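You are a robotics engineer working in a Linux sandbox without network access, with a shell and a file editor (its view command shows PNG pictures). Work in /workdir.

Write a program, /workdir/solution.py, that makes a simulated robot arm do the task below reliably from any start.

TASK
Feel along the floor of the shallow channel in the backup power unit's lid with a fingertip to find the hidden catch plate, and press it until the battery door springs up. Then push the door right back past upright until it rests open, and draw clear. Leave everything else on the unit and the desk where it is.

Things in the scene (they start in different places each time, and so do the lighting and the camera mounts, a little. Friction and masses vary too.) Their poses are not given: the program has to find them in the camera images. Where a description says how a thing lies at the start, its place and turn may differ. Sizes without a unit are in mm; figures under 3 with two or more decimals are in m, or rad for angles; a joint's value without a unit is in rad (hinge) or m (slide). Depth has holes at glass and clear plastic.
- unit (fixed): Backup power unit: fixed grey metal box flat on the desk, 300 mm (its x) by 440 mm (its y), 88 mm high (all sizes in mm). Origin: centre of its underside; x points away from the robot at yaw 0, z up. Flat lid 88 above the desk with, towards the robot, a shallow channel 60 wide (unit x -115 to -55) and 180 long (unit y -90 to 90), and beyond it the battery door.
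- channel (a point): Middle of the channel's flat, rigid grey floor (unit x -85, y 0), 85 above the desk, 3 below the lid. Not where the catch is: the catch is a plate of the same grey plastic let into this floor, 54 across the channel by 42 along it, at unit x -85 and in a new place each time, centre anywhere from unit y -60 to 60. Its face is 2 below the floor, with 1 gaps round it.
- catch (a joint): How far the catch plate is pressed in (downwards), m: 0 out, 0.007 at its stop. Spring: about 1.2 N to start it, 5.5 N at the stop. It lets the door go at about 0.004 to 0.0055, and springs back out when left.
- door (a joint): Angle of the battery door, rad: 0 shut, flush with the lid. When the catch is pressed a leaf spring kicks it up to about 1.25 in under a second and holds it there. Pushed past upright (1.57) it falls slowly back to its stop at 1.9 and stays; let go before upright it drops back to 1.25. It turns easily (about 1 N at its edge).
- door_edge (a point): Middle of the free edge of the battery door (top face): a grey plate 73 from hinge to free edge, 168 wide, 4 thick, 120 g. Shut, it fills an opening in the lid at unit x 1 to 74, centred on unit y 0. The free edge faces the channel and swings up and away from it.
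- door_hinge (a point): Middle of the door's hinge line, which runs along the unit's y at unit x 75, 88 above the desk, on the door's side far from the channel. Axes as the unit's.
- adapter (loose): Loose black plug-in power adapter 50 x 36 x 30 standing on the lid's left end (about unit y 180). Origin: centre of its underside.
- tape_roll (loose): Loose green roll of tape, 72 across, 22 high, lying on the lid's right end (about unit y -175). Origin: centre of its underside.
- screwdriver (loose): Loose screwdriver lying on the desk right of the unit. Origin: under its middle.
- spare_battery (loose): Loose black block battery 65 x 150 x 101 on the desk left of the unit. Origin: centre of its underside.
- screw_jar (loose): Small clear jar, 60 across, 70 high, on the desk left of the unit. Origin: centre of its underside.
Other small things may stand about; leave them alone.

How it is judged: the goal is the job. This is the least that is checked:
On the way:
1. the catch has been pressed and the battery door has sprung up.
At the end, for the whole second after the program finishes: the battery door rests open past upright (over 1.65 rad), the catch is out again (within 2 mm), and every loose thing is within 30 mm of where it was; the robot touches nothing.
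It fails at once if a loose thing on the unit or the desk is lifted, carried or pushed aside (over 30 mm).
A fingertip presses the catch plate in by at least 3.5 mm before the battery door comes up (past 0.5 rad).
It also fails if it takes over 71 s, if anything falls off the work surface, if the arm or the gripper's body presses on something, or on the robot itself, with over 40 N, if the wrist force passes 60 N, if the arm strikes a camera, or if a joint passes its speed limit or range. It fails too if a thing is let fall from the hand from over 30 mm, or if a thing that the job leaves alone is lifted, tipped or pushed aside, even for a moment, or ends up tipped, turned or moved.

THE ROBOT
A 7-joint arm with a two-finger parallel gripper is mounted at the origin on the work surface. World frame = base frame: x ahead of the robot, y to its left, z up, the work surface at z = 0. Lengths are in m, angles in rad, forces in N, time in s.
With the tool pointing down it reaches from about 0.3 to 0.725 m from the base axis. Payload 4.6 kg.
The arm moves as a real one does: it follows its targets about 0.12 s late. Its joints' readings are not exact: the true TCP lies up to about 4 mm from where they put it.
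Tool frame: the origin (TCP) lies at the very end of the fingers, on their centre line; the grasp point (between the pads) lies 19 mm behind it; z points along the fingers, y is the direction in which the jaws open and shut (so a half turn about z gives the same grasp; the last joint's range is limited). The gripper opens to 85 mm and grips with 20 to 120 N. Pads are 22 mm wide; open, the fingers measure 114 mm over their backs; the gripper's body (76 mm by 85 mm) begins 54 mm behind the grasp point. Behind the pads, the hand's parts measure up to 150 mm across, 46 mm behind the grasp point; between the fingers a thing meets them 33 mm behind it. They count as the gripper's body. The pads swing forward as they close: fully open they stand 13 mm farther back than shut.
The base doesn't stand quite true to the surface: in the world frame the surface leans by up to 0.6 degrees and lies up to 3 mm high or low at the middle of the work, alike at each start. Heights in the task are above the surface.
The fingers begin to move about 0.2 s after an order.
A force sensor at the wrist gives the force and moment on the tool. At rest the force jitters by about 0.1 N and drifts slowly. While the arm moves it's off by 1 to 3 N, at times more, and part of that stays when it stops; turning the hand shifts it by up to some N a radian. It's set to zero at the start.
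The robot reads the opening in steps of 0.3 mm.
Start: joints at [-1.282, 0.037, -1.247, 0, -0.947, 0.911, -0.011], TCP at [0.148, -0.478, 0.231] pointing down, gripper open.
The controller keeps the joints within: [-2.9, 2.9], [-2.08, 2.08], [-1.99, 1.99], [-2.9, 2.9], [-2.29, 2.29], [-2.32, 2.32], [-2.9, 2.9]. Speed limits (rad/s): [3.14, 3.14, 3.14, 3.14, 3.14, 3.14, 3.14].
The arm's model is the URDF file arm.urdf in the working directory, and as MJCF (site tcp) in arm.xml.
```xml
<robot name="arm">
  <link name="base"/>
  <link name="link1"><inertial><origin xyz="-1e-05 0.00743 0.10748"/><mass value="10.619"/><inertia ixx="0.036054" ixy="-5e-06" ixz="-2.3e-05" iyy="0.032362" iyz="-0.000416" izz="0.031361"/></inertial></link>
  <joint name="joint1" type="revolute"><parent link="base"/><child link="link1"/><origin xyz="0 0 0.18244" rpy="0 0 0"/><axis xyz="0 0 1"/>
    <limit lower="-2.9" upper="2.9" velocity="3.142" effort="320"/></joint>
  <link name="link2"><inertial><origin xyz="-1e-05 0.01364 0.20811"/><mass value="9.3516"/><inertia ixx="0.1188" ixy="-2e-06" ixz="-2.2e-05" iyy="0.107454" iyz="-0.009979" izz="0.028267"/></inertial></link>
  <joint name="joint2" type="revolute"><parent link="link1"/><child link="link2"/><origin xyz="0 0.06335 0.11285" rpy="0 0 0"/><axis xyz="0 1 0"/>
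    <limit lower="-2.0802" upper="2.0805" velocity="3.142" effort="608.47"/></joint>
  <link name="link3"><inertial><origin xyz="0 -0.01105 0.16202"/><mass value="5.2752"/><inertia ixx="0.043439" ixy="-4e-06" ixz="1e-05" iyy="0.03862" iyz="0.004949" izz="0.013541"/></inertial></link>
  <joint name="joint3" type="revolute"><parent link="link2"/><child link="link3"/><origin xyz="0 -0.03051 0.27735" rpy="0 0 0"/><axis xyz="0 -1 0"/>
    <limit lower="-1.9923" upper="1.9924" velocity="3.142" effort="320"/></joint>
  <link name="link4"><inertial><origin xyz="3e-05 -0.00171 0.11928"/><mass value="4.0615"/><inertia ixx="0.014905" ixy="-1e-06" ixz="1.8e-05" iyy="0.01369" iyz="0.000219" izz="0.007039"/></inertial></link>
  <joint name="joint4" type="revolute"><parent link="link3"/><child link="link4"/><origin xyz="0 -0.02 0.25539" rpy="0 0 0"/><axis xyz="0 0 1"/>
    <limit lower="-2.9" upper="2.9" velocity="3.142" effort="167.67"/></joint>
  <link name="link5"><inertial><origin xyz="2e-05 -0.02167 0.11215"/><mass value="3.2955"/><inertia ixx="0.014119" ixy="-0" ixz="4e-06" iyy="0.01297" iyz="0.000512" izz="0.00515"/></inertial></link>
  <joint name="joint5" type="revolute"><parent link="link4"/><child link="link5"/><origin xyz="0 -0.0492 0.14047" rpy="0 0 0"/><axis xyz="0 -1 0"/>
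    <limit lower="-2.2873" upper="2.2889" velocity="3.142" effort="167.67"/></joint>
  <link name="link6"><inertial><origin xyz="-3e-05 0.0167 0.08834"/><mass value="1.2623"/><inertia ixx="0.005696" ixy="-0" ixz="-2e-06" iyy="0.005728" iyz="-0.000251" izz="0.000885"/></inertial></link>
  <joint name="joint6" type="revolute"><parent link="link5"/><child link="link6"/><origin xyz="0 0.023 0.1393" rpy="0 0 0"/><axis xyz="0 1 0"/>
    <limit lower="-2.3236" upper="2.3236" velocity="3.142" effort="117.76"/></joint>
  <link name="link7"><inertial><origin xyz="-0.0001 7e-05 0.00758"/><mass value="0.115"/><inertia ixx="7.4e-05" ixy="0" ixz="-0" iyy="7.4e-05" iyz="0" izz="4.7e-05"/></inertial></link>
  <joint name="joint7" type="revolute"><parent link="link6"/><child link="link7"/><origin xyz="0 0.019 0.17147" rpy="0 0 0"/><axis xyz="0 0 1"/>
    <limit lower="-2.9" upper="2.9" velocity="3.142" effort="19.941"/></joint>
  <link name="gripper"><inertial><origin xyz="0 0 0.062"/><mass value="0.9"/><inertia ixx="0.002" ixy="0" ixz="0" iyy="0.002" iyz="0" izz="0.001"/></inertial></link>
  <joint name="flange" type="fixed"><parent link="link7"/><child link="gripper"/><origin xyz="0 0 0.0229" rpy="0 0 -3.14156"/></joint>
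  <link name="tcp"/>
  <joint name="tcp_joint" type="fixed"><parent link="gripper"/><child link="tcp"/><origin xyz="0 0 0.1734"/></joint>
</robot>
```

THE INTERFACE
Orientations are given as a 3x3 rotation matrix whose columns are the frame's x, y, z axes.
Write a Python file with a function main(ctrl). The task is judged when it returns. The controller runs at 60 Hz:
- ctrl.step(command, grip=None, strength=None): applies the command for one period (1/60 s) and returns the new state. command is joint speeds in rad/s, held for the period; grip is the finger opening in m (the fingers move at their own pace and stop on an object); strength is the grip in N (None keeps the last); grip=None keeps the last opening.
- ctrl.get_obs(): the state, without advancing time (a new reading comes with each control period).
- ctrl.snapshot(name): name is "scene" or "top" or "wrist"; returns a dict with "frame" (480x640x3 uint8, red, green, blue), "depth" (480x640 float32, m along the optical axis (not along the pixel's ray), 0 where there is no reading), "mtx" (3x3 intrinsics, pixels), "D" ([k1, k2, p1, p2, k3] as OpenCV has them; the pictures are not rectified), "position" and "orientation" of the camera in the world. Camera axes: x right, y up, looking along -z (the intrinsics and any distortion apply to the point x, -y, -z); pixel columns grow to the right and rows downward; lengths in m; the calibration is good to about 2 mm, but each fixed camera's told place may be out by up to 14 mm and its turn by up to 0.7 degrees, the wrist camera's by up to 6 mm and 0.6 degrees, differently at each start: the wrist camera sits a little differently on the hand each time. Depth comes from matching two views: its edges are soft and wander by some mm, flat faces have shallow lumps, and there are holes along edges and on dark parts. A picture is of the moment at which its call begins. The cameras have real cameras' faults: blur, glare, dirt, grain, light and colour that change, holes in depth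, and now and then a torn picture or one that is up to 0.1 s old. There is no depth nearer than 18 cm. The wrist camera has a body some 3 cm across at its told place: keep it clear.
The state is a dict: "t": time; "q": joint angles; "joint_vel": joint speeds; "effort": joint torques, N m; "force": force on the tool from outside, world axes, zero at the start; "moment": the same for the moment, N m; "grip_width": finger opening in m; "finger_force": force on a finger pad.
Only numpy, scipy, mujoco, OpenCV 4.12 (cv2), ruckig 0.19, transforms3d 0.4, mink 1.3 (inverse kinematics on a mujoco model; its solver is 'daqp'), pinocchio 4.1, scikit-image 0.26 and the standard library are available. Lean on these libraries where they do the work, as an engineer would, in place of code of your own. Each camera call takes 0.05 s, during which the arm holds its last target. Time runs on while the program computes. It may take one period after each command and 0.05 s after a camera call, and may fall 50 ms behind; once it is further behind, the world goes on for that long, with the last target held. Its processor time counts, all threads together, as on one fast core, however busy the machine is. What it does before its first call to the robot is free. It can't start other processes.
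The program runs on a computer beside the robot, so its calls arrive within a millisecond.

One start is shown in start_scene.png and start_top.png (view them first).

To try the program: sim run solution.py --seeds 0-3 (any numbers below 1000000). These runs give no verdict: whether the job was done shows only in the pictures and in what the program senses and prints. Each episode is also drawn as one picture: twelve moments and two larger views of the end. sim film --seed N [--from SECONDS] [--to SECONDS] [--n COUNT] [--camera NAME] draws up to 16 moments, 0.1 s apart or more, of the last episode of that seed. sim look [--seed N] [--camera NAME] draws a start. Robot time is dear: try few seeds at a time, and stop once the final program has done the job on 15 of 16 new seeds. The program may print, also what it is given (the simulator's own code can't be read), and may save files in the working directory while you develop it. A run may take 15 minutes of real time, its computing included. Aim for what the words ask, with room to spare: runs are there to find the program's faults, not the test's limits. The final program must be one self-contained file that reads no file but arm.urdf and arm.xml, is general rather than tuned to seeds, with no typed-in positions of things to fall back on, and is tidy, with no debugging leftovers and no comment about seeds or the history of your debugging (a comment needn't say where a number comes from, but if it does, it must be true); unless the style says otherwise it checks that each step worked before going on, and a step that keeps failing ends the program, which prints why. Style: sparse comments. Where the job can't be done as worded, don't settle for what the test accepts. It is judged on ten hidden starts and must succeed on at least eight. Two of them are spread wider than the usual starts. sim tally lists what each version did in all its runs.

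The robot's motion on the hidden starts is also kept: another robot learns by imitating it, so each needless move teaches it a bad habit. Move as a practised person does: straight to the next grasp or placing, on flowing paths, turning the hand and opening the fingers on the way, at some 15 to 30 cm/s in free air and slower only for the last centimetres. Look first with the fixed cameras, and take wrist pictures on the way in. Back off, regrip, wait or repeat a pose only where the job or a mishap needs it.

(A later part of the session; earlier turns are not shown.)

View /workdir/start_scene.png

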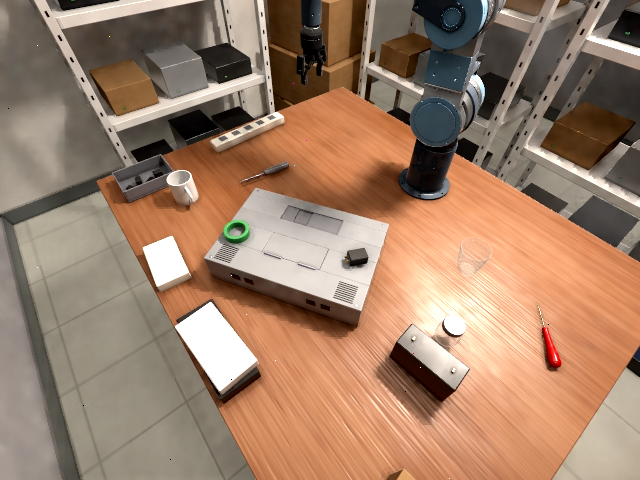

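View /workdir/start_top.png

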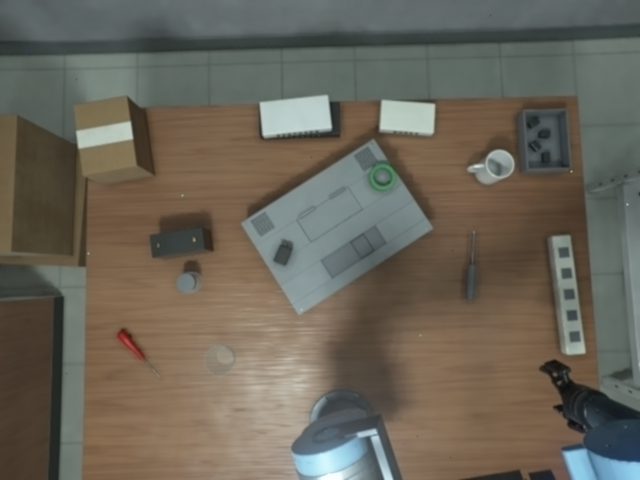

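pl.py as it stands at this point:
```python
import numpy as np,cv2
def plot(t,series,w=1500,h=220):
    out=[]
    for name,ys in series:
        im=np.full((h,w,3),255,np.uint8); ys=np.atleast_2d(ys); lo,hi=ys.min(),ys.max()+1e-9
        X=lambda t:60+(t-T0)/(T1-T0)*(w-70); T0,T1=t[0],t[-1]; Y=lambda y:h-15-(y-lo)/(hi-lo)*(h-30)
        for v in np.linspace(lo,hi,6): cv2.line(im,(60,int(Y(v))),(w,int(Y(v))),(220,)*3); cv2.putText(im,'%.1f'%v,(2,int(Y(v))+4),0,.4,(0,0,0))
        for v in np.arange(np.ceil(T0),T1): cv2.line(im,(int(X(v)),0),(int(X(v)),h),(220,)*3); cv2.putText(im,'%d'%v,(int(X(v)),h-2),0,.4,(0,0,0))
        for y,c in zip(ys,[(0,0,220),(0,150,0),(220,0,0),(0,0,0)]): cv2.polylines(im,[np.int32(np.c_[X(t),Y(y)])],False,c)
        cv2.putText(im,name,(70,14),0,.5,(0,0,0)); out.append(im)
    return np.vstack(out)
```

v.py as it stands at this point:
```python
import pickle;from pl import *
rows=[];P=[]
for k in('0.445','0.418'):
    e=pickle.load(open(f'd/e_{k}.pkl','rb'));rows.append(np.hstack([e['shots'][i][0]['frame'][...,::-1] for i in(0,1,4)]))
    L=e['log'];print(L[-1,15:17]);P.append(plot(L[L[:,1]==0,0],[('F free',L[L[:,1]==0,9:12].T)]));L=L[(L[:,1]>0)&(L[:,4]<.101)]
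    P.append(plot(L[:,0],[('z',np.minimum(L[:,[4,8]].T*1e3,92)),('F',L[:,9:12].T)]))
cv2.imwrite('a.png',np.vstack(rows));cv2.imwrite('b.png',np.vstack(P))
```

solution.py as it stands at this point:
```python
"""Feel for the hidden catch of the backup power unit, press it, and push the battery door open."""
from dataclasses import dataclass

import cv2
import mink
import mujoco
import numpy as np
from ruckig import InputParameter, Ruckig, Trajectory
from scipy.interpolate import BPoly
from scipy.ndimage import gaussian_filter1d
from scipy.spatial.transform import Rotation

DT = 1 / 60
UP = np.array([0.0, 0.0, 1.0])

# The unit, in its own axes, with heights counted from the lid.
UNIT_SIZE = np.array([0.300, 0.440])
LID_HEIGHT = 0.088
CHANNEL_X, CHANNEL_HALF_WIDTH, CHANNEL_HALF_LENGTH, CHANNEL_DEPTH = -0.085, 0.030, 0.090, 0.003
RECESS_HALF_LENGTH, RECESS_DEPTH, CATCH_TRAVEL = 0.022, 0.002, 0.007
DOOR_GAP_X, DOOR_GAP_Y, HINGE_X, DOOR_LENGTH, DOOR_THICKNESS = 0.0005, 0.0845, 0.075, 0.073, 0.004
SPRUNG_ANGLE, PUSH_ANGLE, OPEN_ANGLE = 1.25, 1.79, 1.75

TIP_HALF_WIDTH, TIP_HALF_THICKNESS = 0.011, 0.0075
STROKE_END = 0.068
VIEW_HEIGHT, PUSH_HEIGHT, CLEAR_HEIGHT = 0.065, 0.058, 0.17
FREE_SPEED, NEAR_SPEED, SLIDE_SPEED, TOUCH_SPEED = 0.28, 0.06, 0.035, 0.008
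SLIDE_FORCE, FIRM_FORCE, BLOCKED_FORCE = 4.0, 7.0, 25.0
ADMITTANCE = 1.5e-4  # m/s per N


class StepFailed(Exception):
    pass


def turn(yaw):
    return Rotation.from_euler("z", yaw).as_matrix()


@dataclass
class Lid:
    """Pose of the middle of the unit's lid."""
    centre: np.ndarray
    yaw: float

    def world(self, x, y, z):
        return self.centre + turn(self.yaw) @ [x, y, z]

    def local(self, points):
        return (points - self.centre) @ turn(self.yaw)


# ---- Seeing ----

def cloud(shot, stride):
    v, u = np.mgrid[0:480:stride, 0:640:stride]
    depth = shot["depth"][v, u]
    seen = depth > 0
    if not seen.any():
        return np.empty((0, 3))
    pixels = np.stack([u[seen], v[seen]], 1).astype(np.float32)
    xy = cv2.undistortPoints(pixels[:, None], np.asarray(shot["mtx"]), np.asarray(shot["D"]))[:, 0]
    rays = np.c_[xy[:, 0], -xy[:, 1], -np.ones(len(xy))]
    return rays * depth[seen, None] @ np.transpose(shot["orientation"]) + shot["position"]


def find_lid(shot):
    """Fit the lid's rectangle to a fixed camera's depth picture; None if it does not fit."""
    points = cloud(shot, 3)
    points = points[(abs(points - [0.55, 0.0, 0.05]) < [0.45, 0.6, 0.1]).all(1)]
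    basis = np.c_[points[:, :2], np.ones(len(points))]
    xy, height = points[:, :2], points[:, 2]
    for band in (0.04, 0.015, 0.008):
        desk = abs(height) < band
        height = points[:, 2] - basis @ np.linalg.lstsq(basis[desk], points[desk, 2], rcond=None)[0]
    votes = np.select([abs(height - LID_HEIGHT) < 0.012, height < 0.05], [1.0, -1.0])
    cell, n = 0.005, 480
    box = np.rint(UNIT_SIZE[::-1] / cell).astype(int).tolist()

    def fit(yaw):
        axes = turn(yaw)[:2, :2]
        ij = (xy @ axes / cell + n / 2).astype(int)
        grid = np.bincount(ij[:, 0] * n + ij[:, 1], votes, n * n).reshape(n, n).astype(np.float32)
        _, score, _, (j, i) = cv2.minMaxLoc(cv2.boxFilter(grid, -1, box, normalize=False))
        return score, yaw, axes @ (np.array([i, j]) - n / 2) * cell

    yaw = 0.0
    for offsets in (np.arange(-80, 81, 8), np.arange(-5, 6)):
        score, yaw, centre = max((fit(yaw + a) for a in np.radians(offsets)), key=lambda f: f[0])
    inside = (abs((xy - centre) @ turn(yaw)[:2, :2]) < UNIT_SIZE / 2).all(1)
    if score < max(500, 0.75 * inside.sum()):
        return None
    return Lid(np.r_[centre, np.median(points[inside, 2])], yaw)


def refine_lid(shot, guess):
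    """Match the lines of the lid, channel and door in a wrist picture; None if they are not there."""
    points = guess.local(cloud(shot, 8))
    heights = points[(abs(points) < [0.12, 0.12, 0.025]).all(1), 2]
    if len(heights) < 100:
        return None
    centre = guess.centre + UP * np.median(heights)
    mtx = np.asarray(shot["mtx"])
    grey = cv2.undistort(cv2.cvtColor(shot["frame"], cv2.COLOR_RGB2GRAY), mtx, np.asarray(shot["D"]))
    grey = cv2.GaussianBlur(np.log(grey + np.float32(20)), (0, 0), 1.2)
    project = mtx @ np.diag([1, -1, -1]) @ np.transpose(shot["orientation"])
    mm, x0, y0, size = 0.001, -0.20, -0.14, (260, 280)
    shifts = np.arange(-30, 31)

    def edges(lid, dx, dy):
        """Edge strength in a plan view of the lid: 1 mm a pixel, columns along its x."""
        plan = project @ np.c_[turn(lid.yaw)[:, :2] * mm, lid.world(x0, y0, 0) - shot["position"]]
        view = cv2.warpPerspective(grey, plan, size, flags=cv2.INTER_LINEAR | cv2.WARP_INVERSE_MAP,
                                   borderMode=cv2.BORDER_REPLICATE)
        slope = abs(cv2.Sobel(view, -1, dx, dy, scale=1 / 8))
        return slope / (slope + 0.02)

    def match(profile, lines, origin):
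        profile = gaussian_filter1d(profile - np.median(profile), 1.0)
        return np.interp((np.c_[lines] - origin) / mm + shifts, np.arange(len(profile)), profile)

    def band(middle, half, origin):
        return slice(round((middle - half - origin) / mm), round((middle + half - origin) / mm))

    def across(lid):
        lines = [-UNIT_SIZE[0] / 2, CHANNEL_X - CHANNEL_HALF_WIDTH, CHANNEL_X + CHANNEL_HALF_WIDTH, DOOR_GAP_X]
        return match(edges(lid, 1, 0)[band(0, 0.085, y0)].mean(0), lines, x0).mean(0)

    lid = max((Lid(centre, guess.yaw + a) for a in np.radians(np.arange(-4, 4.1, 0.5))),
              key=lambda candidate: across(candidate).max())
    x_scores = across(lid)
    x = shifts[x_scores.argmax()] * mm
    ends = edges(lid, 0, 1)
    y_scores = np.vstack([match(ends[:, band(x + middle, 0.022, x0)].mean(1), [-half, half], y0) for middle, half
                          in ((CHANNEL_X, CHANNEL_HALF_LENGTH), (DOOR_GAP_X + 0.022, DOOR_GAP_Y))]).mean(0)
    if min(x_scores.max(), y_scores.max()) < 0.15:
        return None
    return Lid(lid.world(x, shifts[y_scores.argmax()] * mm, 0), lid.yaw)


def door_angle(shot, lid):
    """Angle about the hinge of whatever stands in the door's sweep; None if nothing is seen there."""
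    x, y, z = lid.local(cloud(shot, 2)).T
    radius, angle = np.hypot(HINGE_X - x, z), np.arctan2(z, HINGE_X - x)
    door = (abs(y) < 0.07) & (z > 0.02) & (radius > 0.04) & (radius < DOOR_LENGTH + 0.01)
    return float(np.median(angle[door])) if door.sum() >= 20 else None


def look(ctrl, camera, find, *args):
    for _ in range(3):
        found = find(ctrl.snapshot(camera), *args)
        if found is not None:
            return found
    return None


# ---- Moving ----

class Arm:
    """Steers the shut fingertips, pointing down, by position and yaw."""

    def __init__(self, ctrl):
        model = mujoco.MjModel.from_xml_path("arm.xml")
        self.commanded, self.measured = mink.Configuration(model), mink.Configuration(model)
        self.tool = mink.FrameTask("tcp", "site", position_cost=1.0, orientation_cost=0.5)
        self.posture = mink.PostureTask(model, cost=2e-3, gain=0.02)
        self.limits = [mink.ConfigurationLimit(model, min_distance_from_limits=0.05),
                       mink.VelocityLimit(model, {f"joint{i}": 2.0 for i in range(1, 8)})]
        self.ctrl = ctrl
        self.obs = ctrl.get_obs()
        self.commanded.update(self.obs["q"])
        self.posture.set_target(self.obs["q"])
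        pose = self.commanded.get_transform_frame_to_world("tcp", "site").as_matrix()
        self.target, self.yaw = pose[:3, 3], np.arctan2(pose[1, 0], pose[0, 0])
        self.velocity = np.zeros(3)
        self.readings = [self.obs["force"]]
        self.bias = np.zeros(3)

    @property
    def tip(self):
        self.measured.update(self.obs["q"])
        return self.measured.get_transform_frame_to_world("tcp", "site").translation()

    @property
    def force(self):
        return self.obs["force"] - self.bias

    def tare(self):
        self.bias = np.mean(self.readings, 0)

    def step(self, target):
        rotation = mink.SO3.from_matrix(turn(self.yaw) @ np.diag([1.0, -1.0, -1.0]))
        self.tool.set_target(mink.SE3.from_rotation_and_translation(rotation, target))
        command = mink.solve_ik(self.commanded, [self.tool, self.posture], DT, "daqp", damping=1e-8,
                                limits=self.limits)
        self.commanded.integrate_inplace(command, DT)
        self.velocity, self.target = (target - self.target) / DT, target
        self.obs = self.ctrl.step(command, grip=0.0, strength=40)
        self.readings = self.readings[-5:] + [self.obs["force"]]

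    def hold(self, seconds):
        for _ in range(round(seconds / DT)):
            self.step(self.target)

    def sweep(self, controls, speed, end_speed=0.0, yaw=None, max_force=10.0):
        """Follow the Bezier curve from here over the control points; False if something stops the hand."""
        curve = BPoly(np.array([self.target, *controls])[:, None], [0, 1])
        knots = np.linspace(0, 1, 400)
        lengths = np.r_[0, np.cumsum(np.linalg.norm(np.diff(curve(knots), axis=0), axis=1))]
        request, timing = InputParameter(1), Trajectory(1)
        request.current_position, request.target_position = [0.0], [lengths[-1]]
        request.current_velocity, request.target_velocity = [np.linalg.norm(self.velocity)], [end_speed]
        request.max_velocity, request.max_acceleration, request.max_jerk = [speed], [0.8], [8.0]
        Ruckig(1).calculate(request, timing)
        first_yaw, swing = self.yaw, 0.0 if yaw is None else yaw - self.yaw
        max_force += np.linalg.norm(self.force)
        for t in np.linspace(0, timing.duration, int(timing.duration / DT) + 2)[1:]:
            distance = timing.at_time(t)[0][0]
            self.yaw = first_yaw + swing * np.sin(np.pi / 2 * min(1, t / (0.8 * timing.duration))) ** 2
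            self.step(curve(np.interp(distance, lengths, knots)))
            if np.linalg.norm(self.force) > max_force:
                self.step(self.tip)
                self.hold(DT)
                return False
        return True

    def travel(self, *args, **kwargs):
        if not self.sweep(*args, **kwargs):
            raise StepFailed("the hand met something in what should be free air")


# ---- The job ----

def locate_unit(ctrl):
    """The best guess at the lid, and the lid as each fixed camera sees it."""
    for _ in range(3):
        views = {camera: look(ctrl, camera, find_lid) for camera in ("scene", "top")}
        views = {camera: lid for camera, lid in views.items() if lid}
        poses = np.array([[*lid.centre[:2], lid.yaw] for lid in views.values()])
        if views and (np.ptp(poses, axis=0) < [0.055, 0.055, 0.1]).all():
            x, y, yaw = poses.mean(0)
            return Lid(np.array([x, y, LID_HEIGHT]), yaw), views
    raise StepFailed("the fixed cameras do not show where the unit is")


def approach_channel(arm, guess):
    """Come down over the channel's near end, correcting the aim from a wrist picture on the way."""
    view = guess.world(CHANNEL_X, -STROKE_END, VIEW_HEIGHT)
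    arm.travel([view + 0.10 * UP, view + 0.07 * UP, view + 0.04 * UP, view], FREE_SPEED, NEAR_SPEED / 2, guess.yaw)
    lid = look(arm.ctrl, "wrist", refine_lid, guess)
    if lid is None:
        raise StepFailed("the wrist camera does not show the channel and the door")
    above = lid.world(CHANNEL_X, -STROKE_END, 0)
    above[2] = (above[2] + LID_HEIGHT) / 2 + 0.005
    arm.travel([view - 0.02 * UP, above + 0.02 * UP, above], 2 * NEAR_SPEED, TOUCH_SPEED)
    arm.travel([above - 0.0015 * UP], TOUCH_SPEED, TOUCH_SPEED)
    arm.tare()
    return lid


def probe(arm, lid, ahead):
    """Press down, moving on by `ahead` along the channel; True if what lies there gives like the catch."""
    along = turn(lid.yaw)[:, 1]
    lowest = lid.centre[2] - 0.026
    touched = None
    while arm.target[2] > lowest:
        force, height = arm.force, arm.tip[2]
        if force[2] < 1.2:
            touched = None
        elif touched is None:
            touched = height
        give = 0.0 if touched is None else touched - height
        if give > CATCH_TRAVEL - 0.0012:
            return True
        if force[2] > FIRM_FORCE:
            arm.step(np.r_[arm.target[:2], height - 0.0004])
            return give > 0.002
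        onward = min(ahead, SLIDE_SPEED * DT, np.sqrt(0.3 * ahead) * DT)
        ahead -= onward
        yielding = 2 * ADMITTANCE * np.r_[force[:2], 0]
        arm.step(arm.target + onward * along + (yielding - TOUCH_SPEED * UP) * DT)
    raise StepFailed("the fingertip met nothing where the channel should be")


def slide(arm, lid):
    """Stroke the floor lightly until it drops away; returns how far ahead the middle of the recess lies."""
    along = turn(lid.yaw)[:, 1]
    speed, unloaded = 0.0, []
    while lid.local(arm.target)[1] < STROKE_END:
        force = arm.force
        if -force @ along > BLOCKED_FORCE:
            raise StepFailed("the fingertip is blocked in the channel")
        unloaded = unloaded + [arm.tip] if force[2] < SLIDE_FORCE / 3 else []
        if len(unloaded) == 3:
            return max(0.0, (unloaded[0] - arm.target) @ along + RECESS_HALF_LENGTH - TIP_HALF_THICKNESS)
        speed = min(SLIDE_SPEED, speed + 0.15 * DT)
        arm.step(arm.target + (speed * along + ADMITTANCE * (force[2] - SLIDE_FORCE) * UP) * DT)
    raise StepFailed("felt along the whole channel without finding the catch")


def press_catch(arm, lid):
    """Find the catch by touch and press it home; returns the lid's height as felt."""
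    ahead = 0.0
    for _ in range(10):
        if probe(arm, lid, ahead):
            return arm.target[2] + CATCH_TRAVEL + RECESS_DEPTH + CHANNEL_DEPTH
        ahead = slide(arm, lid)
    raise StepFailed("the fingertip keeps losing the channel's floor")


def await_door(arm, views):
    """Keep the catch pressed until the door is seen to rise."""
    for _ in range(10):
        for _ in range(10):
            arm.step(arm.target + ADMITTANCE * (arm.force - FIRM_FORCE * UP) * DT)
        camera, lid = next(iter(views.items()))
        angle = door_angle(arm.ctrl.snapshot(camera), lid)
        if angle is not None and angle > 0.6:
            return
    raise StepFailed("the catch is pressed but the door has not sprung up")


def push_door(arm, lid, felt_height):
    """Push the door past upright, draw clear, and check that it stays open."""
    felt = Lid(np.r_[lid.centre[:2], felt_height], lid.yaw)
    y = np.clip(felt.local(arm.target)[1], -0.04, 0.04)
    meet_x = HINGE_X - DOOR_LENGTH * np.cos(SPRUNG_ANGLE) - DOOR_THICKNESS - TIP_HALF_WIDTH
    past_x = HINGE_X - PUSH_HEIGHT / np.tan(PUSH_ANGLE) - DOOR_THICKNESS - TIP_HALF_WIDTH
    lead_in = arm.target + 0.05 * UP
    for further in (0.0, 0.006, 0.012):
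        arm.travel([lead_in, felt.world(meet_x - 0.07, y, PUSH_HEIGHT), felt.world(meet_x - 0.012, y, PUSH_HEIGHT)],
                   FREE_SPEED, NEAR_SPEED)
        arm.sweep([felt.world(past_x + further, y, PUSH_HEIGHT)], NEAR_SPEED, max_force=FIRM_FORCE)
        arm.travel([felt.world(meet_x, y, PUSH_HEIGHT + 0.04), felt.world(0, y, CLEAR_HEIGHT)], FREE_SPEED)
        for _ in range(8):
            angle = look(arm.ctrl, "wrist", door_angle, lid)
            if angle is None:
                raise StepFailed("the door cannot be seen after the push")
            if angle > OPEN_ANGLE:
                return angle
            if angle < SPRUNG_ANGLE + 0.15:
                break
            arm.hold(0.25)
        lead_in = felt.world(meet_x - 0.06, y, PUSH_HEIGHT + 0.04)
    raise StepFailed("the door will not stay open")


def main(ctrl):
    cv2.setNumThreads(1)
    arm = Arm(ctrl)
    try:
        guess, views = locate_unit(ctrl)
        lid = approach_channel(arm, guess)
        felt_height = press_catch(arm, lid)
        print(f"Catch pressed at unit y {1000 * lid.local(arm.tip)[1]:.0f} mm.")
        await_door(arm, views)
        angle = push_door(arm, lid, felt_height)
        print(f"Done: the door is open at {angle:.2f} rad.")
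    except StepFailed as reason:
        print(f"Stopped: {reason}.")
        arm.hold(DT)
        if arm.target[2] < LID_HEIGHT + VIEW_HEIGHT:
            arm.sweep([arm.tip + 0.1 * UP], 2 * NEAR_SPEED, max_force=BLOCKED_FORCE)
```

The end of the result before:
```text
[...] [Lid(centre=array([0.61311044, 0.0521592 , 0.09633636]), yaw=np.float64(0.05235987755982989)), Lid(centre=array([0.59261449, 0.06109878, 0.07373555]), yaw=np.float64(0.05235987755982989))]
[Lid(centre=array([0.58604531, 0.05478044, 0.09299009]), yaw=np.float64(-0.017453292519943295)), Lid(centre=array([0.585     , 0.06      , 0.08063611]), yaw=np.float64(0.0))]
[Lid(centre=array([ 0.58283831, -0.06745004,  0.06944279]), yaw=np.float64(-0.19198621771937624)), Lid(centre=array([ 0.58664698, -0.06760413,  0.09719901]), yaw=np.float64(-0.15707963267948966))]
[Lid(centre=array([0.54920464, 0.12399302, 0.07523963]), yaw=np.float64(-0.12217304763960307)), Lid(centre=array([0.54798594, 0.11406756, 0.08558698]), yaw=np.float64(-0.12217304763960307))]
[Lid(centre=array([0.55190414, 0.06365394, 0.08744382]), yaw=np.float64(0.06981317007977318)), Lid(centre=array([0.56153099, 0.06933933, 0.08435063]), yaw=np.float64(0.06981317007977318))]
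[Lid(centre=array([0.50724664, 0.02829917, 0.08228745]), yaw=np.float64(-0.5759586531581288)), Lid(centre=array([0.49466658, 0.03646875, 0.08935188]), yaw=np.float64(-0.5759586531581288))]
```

```bash
cd /workdir; cat solution.py tail.txt > dev.py; sim run dev.py --seeds 6-7
cat > v.py <<'E'
import pickle,sys,glob,os;from pl import *
P=[]
fs=[f'd/r_{k}.pkl' for k in sys.argv[1:]] or sorted(glob.glob('d/r_*'),key=os.path.getmtime)[-2:]
for f in fs:
    L=pickle.load(open(f,'rb'))['log'];z0=L[:,6].min()
    v=np.linalg.norm(np.gradient(L[:,4:7],L[:,0],axis=0),axis=1)
    P.append(plot(L[:,0],[(f+' speed cm/s',v*100),('z',np.minimum(L[:,[3,6]].T,z0+.02)*1e3),('F',L[:,7:10].T)],h=200))
cv2.imwrite('b.png',np.vstack(P))
E
python v.py
```

View /workdir/b.png

```text
seed 6: ran (12.73 s)
  peaks (forces smoothed over 0.04 s; joint_speed as a share of its limit): {'wrist_N': 16.27, 'joint_speed': 0.29}
  printed:
      2.75 refine_lid Lid(centre=array([0.5506, 0.065 , 0.0881]), yaw=0.06981317007977318) z=0.1595
      5.05 probe False z=0.0820
      7.30 slide 0.009438143593106366 z=0.0817
      8.43 probe True z=0.0742
      8.43 press_catch 0.08499872360434282 z=0.0742
    Catch pressed at unit y 17 mm.
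      8.60 door_angle 0.8495982468773962 z=0.0733
      11.38 door_angle 1.853191525843921 z=0.2527
    Done: the door is open at 1.85 rad.
    0.4554
seed 7: ran (13.22 s)
  peaks (forces smoothed over 0.04 s; joint_speed as a share of its limit): {'wrist_N': 29.83, 'joint_speed': 0.26}
  printed:
      2.68 refine_lid Lid(centre=array([0.5043, 0.0345, 0.0829]), yaw=-0.5759586531581288) z=0.1599
      4.60 probe False z=0.0825
      5.30 slide 0.008207133706282493 z=0.0826
      5.48 probe False z=0.0825
      6.15 slide 0.009690036094001285 z=0.0825
      6.27 probe False z=0.0824
      7.78 slide 0.00978613821188544 z=0.0822
      8.92 probe True z=0.0741
      8.92 press_catch 0.0849041422229632 z=0.0741
    Catch pressed at unit y 40 mm.
      9.08 door_angle 0.8745427527286156 z=0.0733
      11.87 door_angle 1.8058289754278054 z=0.2526
    Done: the door is open at 1.81 rad.
    0.4124
seed 6 drawn, picture: /workdir/pics/film_12_6.png
seed 7 drawn, picture: /workdir/pics/film_12_7.png
2 run
```

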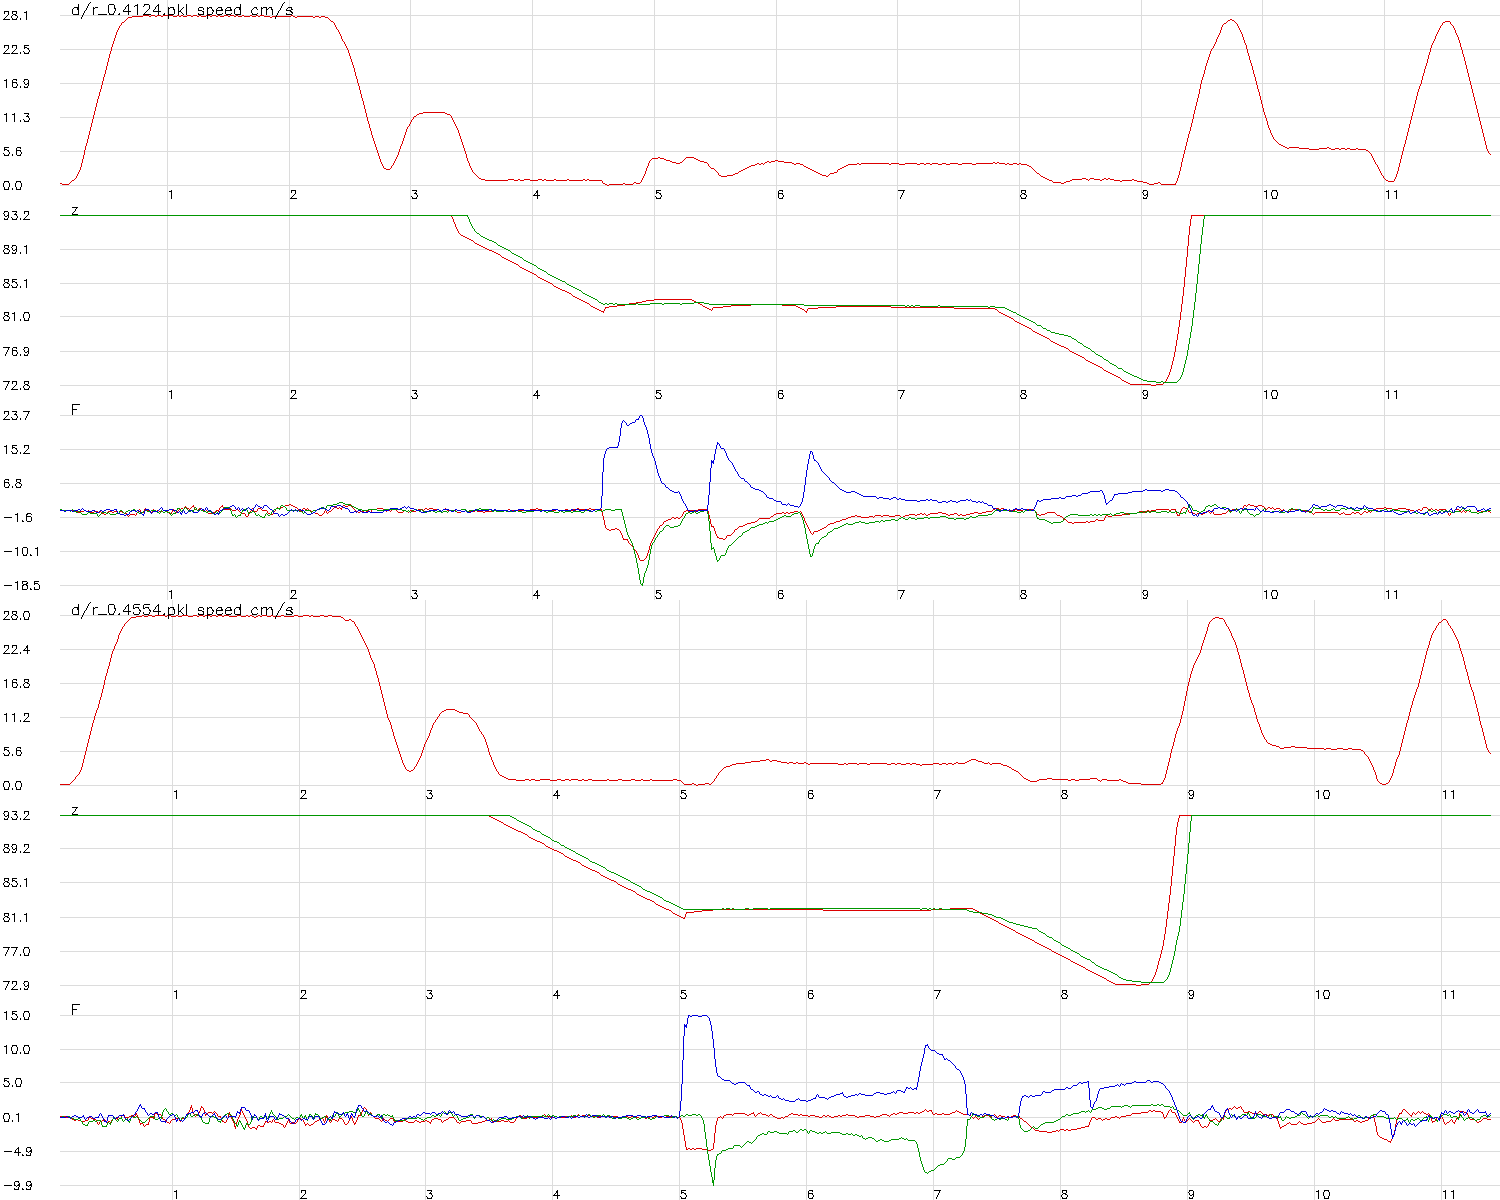

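```bash
cd /workdir; python - <<'E'
import pickle;from pl import *
P=[]
for k,a,b,c,d in(('0.4124',4.4,8,9.9,11.3),('0.4554',4.9,7.5,9.4,10.8)):
    R=pickle.load(open(f'd/r_{k}.pkl','rb'));L=R['log'];M=L[(L[:,0]>a)&(L[:,0]<b)]
    P.append(plot(M[:,0],[('z',M[:,[3,6]].T*1e3),('F',M[:,7:10].T)],h=180))
    M=L[(L[:,0]>c)&(L[:,0]<d)];cc,yaw=[e[2] for e in R['ev'] if e[0]=='refine_lid'][0];ex=np.array([np.cos(yaw),np.sin(yaw),0])
    P.append(plot(M[:,0],[('x',(M[:,4:7]-cc)@ex*1e3),('Fx',M[:,7:10]@ex)],h=150))
    cv2.imwrite(f'w{k}.png',np.hstack([s[2]['frame'][...,::-1] for s in R['shots'][2:]]))
cv2.imwrite('b.png',np.vstack(P))
cv2.imwrite('a.png',np.vstack([cv2.imread('w0.4124.png'),cv2.imread('w0.4554.png')]))
E
sim film --seed 6 --from 9.6 --to 11.1 --n 12 --camera wrist
```

View /workdir/b.png

View /workdir/a.png

```text
picture: /workdir/pics/part_0_6.png
```

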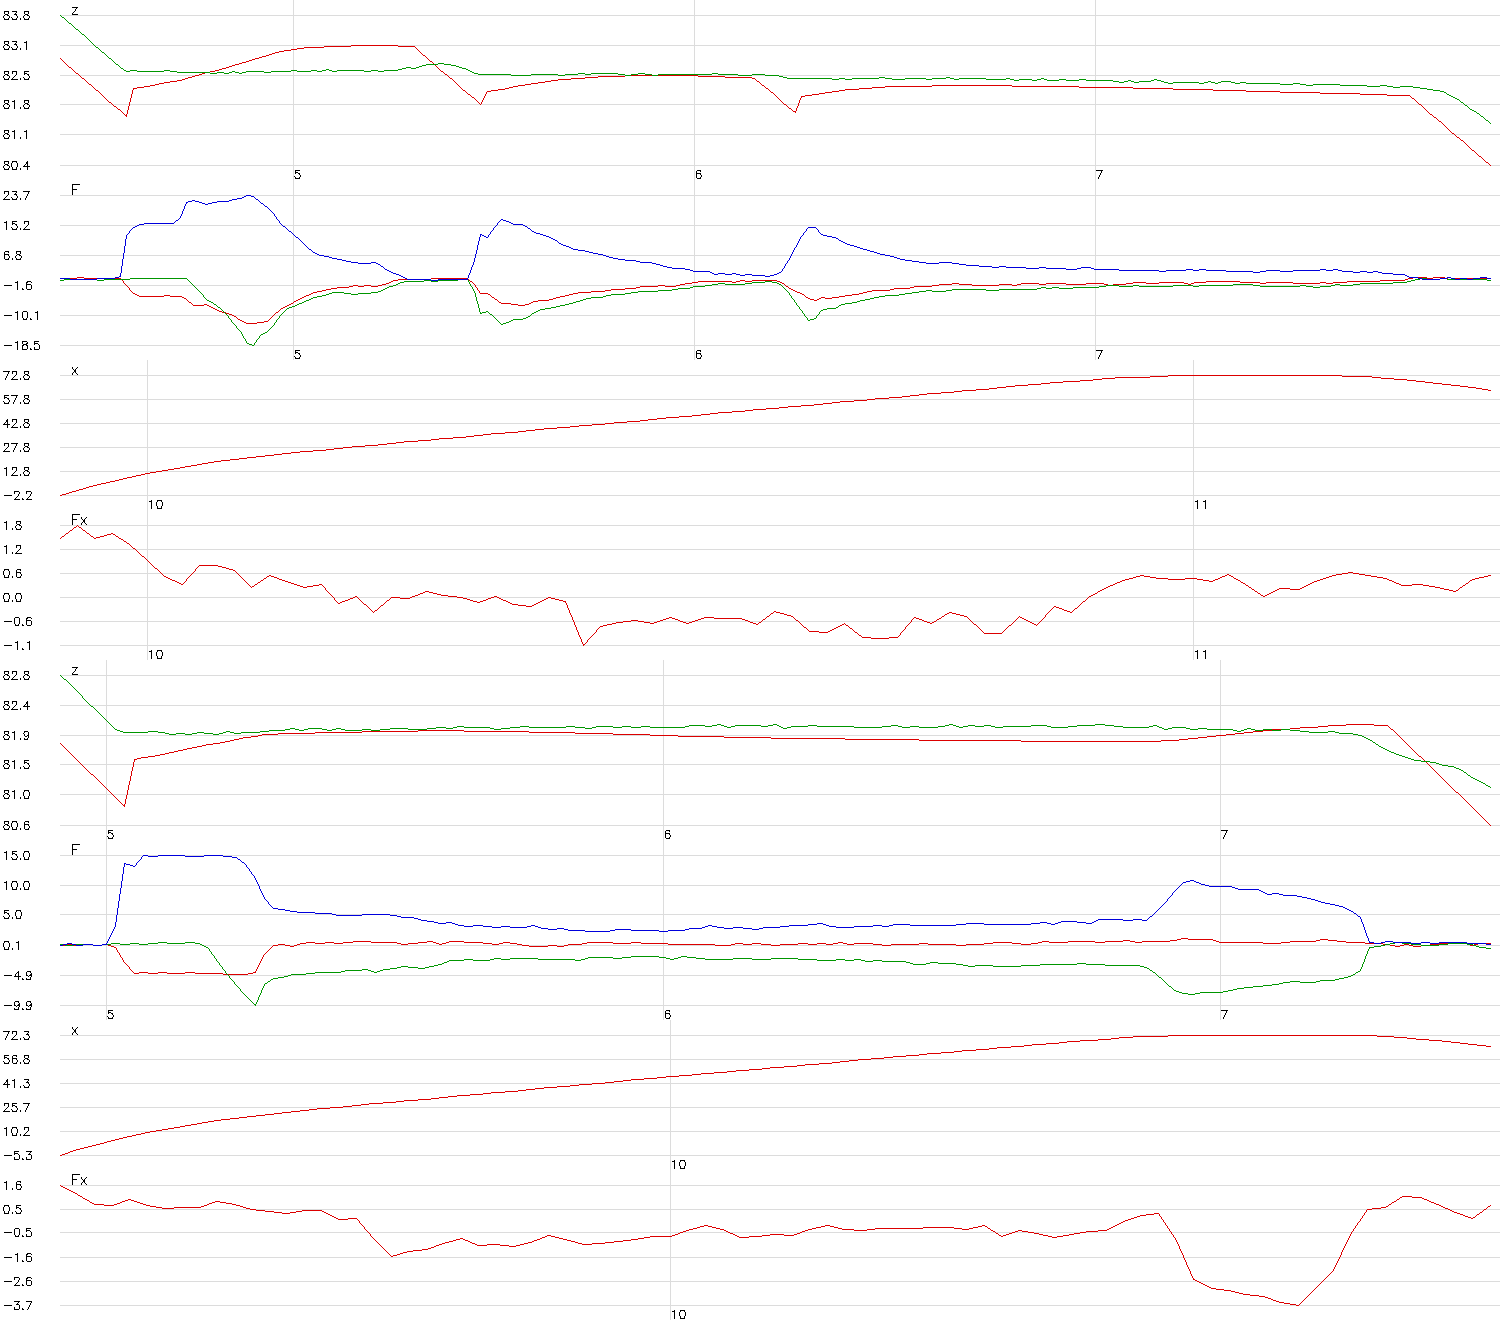

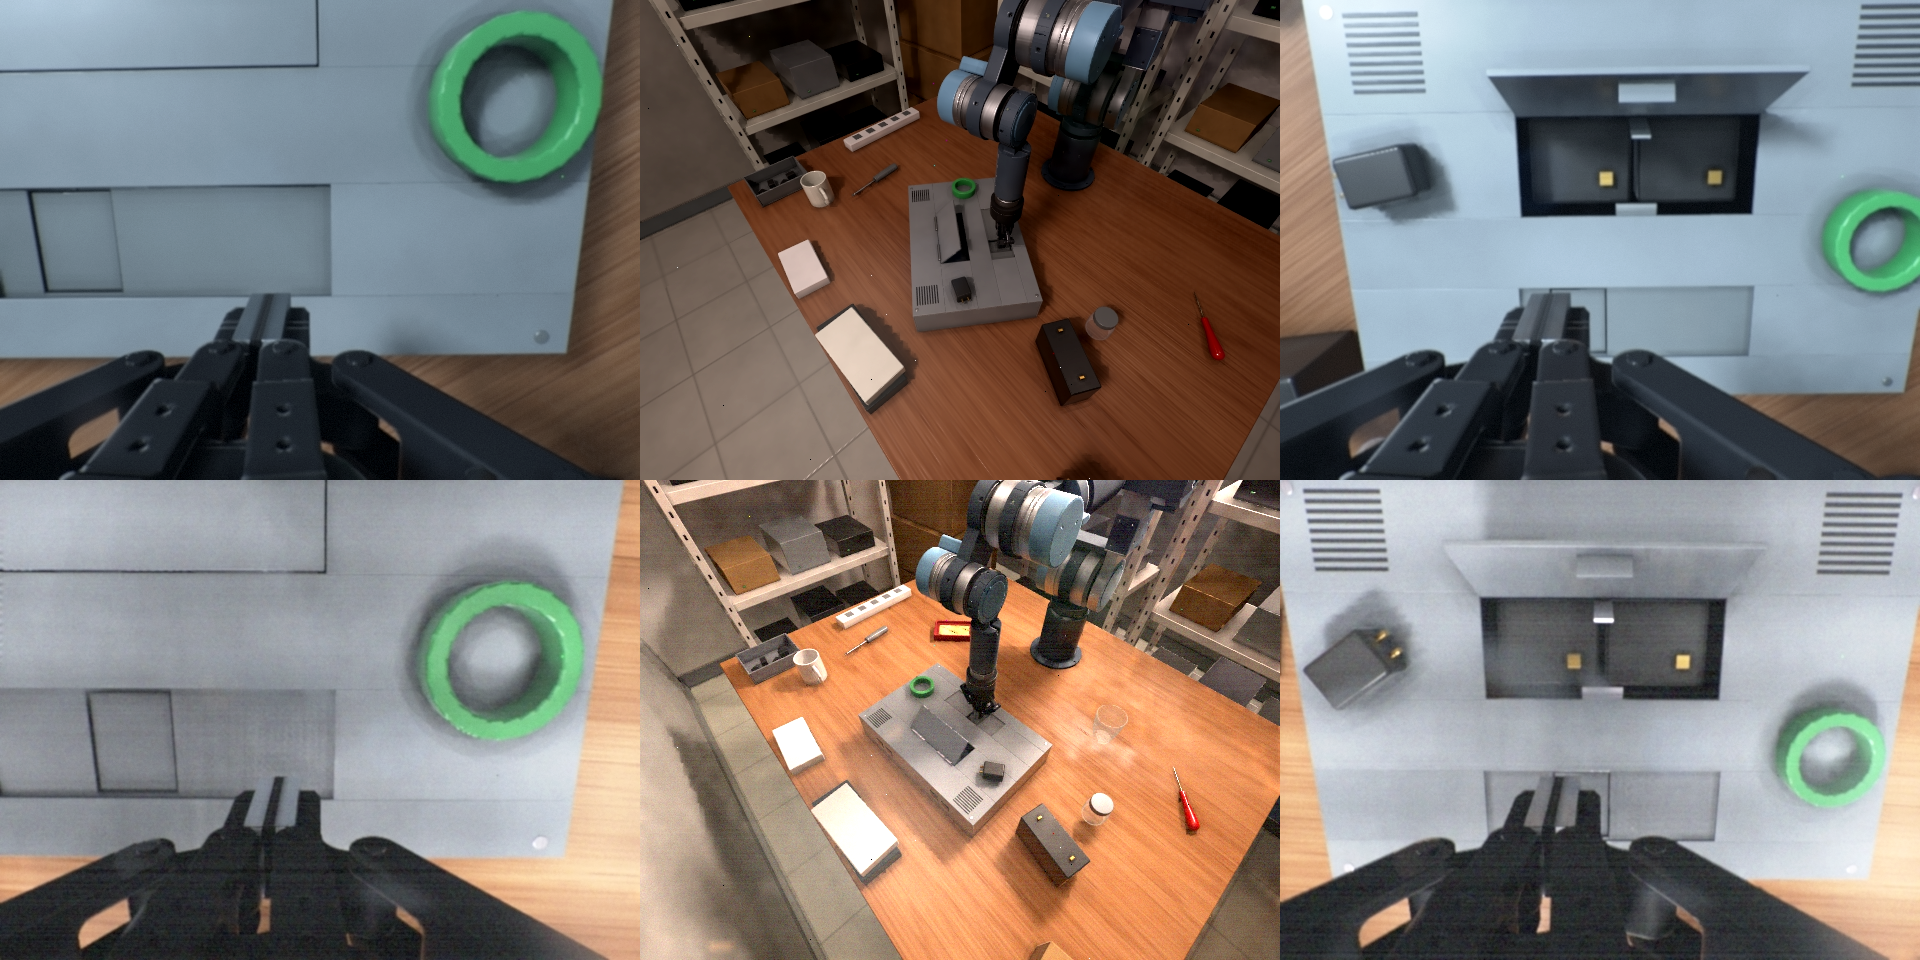

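```bash
cd /workdir; python - <<'E'
s=open('solution.py').read()
def r(a,b):
    global s
    assert s.count(a)==1,a
    s=s.replace(a,b)
r("from dataclasses import dataclass\n","from dataclasses import dataclass\nfrom itertools import cycle, islice\n")
r("1.25, 1.79, 1.75","1.25, 1.78, 1.67")
r("STROKE_END = 0.068\n","STROKE_END = 0.068\nPUSH_Y = 0.047  # beside the latch tab under the middle of the door\n")
r("= 0.065, 0.058","= 0.09, 0.058")
r("SLIDE_FORCE, FIRM_FORCE, BLOCKED_FORCE = 4.0, 7.0, 25.0","TOUCH_FORCE, SLIDE_FORCE, DOOR_FORCE, FIRM_FORCE, BLOCKED_FORCE = 1.2, 5.5, 5.0, 9.0, 30.0")
r("""    above = lid.world(CHANNEL_X, -STROKE_END, 0)
    above[2] = (above[2] + LID_HEIGHT) / 2 + 0.005
    arm.travel([view - 0.02 * UP, above + 0.02 * UP, above], 2 * NEAR_SPEED, TOUCH_SPEED)
""","""    # A late picture taken on the way down misjudges the height.
    lid.centre[2] = np.clip(lid.centre[2], LID_HEIGHT - 0.003, LID_HEIGHT + 0.003)
    above = lid.world(CHANNEL_X, -STROKE_END, 0.005)
    arm.travel([view - 0.03 * UP, above + 0.03 * UP, above], FREE_SPEED, TOUCH_SPEED)
""")
r("""        if force[2] < 1.2:
            touched = None
        elif touched is None:
            touched = height
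        give = 0.0 if touched is None else touched - height
""","""        give = touched - height
        # Once the plate is moving, a dip in the force is the latch letting go, not lost contact.
        if force[2] < TOUCH_FORCE and give < 0.002:
            touched = height
""")
r("    touched = None\n","    touched = arm.tip[2]\n")
r("force[2] < SLIDE_FORCE / 3","force[2] < TOUCH_FORCE")
r("speed, unloaded = 0.0, []","speed, unloaded = 0.0, []")
r("""        arm.step(arm.target + (speed * along + ADMITTANCE * (force[2] - SLIDE_FORCE) * UP) * DT)
""","""        target = arm.target + (speed * along + ADMITTANCE * (force[2] - SLIDE_FORCE) * UP) * DT
        # Joint friction can hold the force up; the target must stay under the floor all the same.
        target[2] = min(target[2], arm.tip[2] - 0.0002)
        arm.step(target)
""")
r("""    for _ in range(10):
        for _ in range(10):
""","""    for camera, lid in islice(cycle(views.items()), 12):
        for _ in range(10):
""")
r("        camera, lid = next(iter(views.items()))\n","")
r("returns the lid's height as felt","returns the lid at the height that was felt")
r("return arm.target[2] + CATCH_TRAVEL + RECESS_DEPTH + CHANNEL_DEPTH","return Lid(np.r_[lid.centre[:2], arm.target[2] + CATCH_TRAVEL + RECESS_DEPTH + CHANNEL_DEPTH], lid.yaw)")
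r("def push_door(arm, lid, felt_height)","def push_door(arm, lid)")
r("    felt = Lid(np.r_[lid.centre[:2], felt_height], lid.yaw)\n","")
r("np.clip(felt.local(arm.target)[1], -0.04, 0.04)","np.copysign(PUSH_Y, lid.local(arm.target)[1])")
s=s.replace("felt.world","lid.world")
r("max_force=FIRM_FORCE","max_force=DOOR_FORCE")
r("felt_height = press_catch","lid = press_catch")
r("push_door(arm, lid, felt_height)","push_door(arm, lid)")
r("angle > 0.6","angle > 0.5")
open('solution.py','w').write(s)
E
cat > mk.sh <<'E'
sed 's/^    if min(x_scores.max(), y_scores.max())/    print("  scores",x_scores.max().round(2),y_scores.max().round(2),x,shifts[y_scores.argmax()],x_scores[abs(shifts-x*1e3)>4].max().round(2),y_scores[abs(shifts-shifts[y_scores.argmax()])>4].max().round(2))\n&/' solution.py | cat - tail.txt > dev.py
E
sh mk.sh; sim run dev.py --seeds 4-7; python v.py 0.4124 0.4203
```

View /workdir/b.png

```text
seed 4: ran (11.17 s)
  peaks (forces smoothed over 0.04 s; joint_speed as a share of its limit): {'wrist_N': 15.62, 'joint_speed': 0.3}
  printed:
      scores 0.62 0.55 0.004 2 0.2 0.21
      2.47 refine_lid Lid(centre=array([ 0.589 , -0.0662,  0.0788]), yaw=-0.15707963267948966) z=0.1847
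      4.45 probe False z=0.0817
      5.82 slide 0.008508903612905575 z=0.0813
      6.87 probe True z=0.0739
      6.87 press_catch Lid(centre=array([ 0.589 , -0.0662,  0.0848]), yaw=-0.15707963267948966) z=0.0739
    Catch pressed at unit y -16 mm.
      7.03 door_angle 0.8272640219158985 z=0.0731
      9.82 door_angle 1.885132413468686 z=0.2525
    Done: the door is open at 1.89 rad.
    0.4203
seed 5: ran (11.63 s)
  peaks (forces smoothed over 0.04 s; joint_speed as a share of its limit): {'wrist_N': 22.95, 'joint_speed': 0.25}
  printed:
      scores 0.48 0.52 0.001 1 0.18 0.21
      2.90 refine_lid Lid(centre=array([0.5497, 0.1199, 0.0807]), yaw=-0.11344640137963143) z=0.1846
      4.83 probe False z=0.0821
      6.28 slide 0.007190202551144239 z=0.0814
      7.33 probe True z=0.0742
      7.33 press_catch Lid(centre=array([0.5497, 0.1199, 0.085 ]), yaw=-0.11344640137963143) z=0.0742
    Catch pressed at unit y -14 mm.
      7.50 door_angle 0.7793805121883038 z=0.0733
      10.28 door_angle 1.8599192567851328 z=0.2526
    Done: the door is open at 1.86 rad.
    0.4317
seed 6: ran (12.7 s)
  peaks (forces smoothed over 0.04 s; joint_speed as a share of its limit): {'wrist_N': 15.49, 'joint_speed': 0.29}
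  printed:
      scores 0.43 0.45 -0.006 0 0.12 0.16
      2.73 refine_lid Lid(centre=array([0.5505, 0.0659, 0.0882]), yaw=0.07853981633974483) z=0.1847
      5.07 probe False z=0.0819
      7.37 slide 0.0077663340949629366 z=0.0815
      8.40 probe True z=0.0743
      8.40 press_catch Lid(centre=array([0.5505, 0.0659, 0.0851]), yaw=0.07853981633974483) z=0.0743
    Catch pressed at unit y 16 mm.
      8.57 door_angle 0.8310617050473211 z=0.0734
      11.35 door_angle 1.7386242786971704 z=0.2528
    Done: the door is open at 1.74 rad.
    0.4554
seed 7: ran (7.32 s)
  peaks (forces smoothed over 0.04 s; joint_speed as a share of its limit): {'wrist_N': 55.79, 'joint_speed': 0.26}
  printed:
      scores 0.57 0.53 0.003 2 0.17 0.2
      2.68 refine_lid Lid(centre=array([0.5035, 0.0351, 0.0828]), yaw=-0.5672320068981571) z=0.1847
      4.57 probe False z=0.0825
    Stopped: the fingertip is blocked in the channel.
    0.4124
seed 4 drawn, picture: /workdir/pics/film_16_4.png
seed 5 drawn, picture: /workdir/pics/film_16_5.png
seed 6 drawn, picture: /workdir/pics/film_16_6.png
seed 7 drawn, picture: /workdir/pics/film_16_7.png
4 run
```

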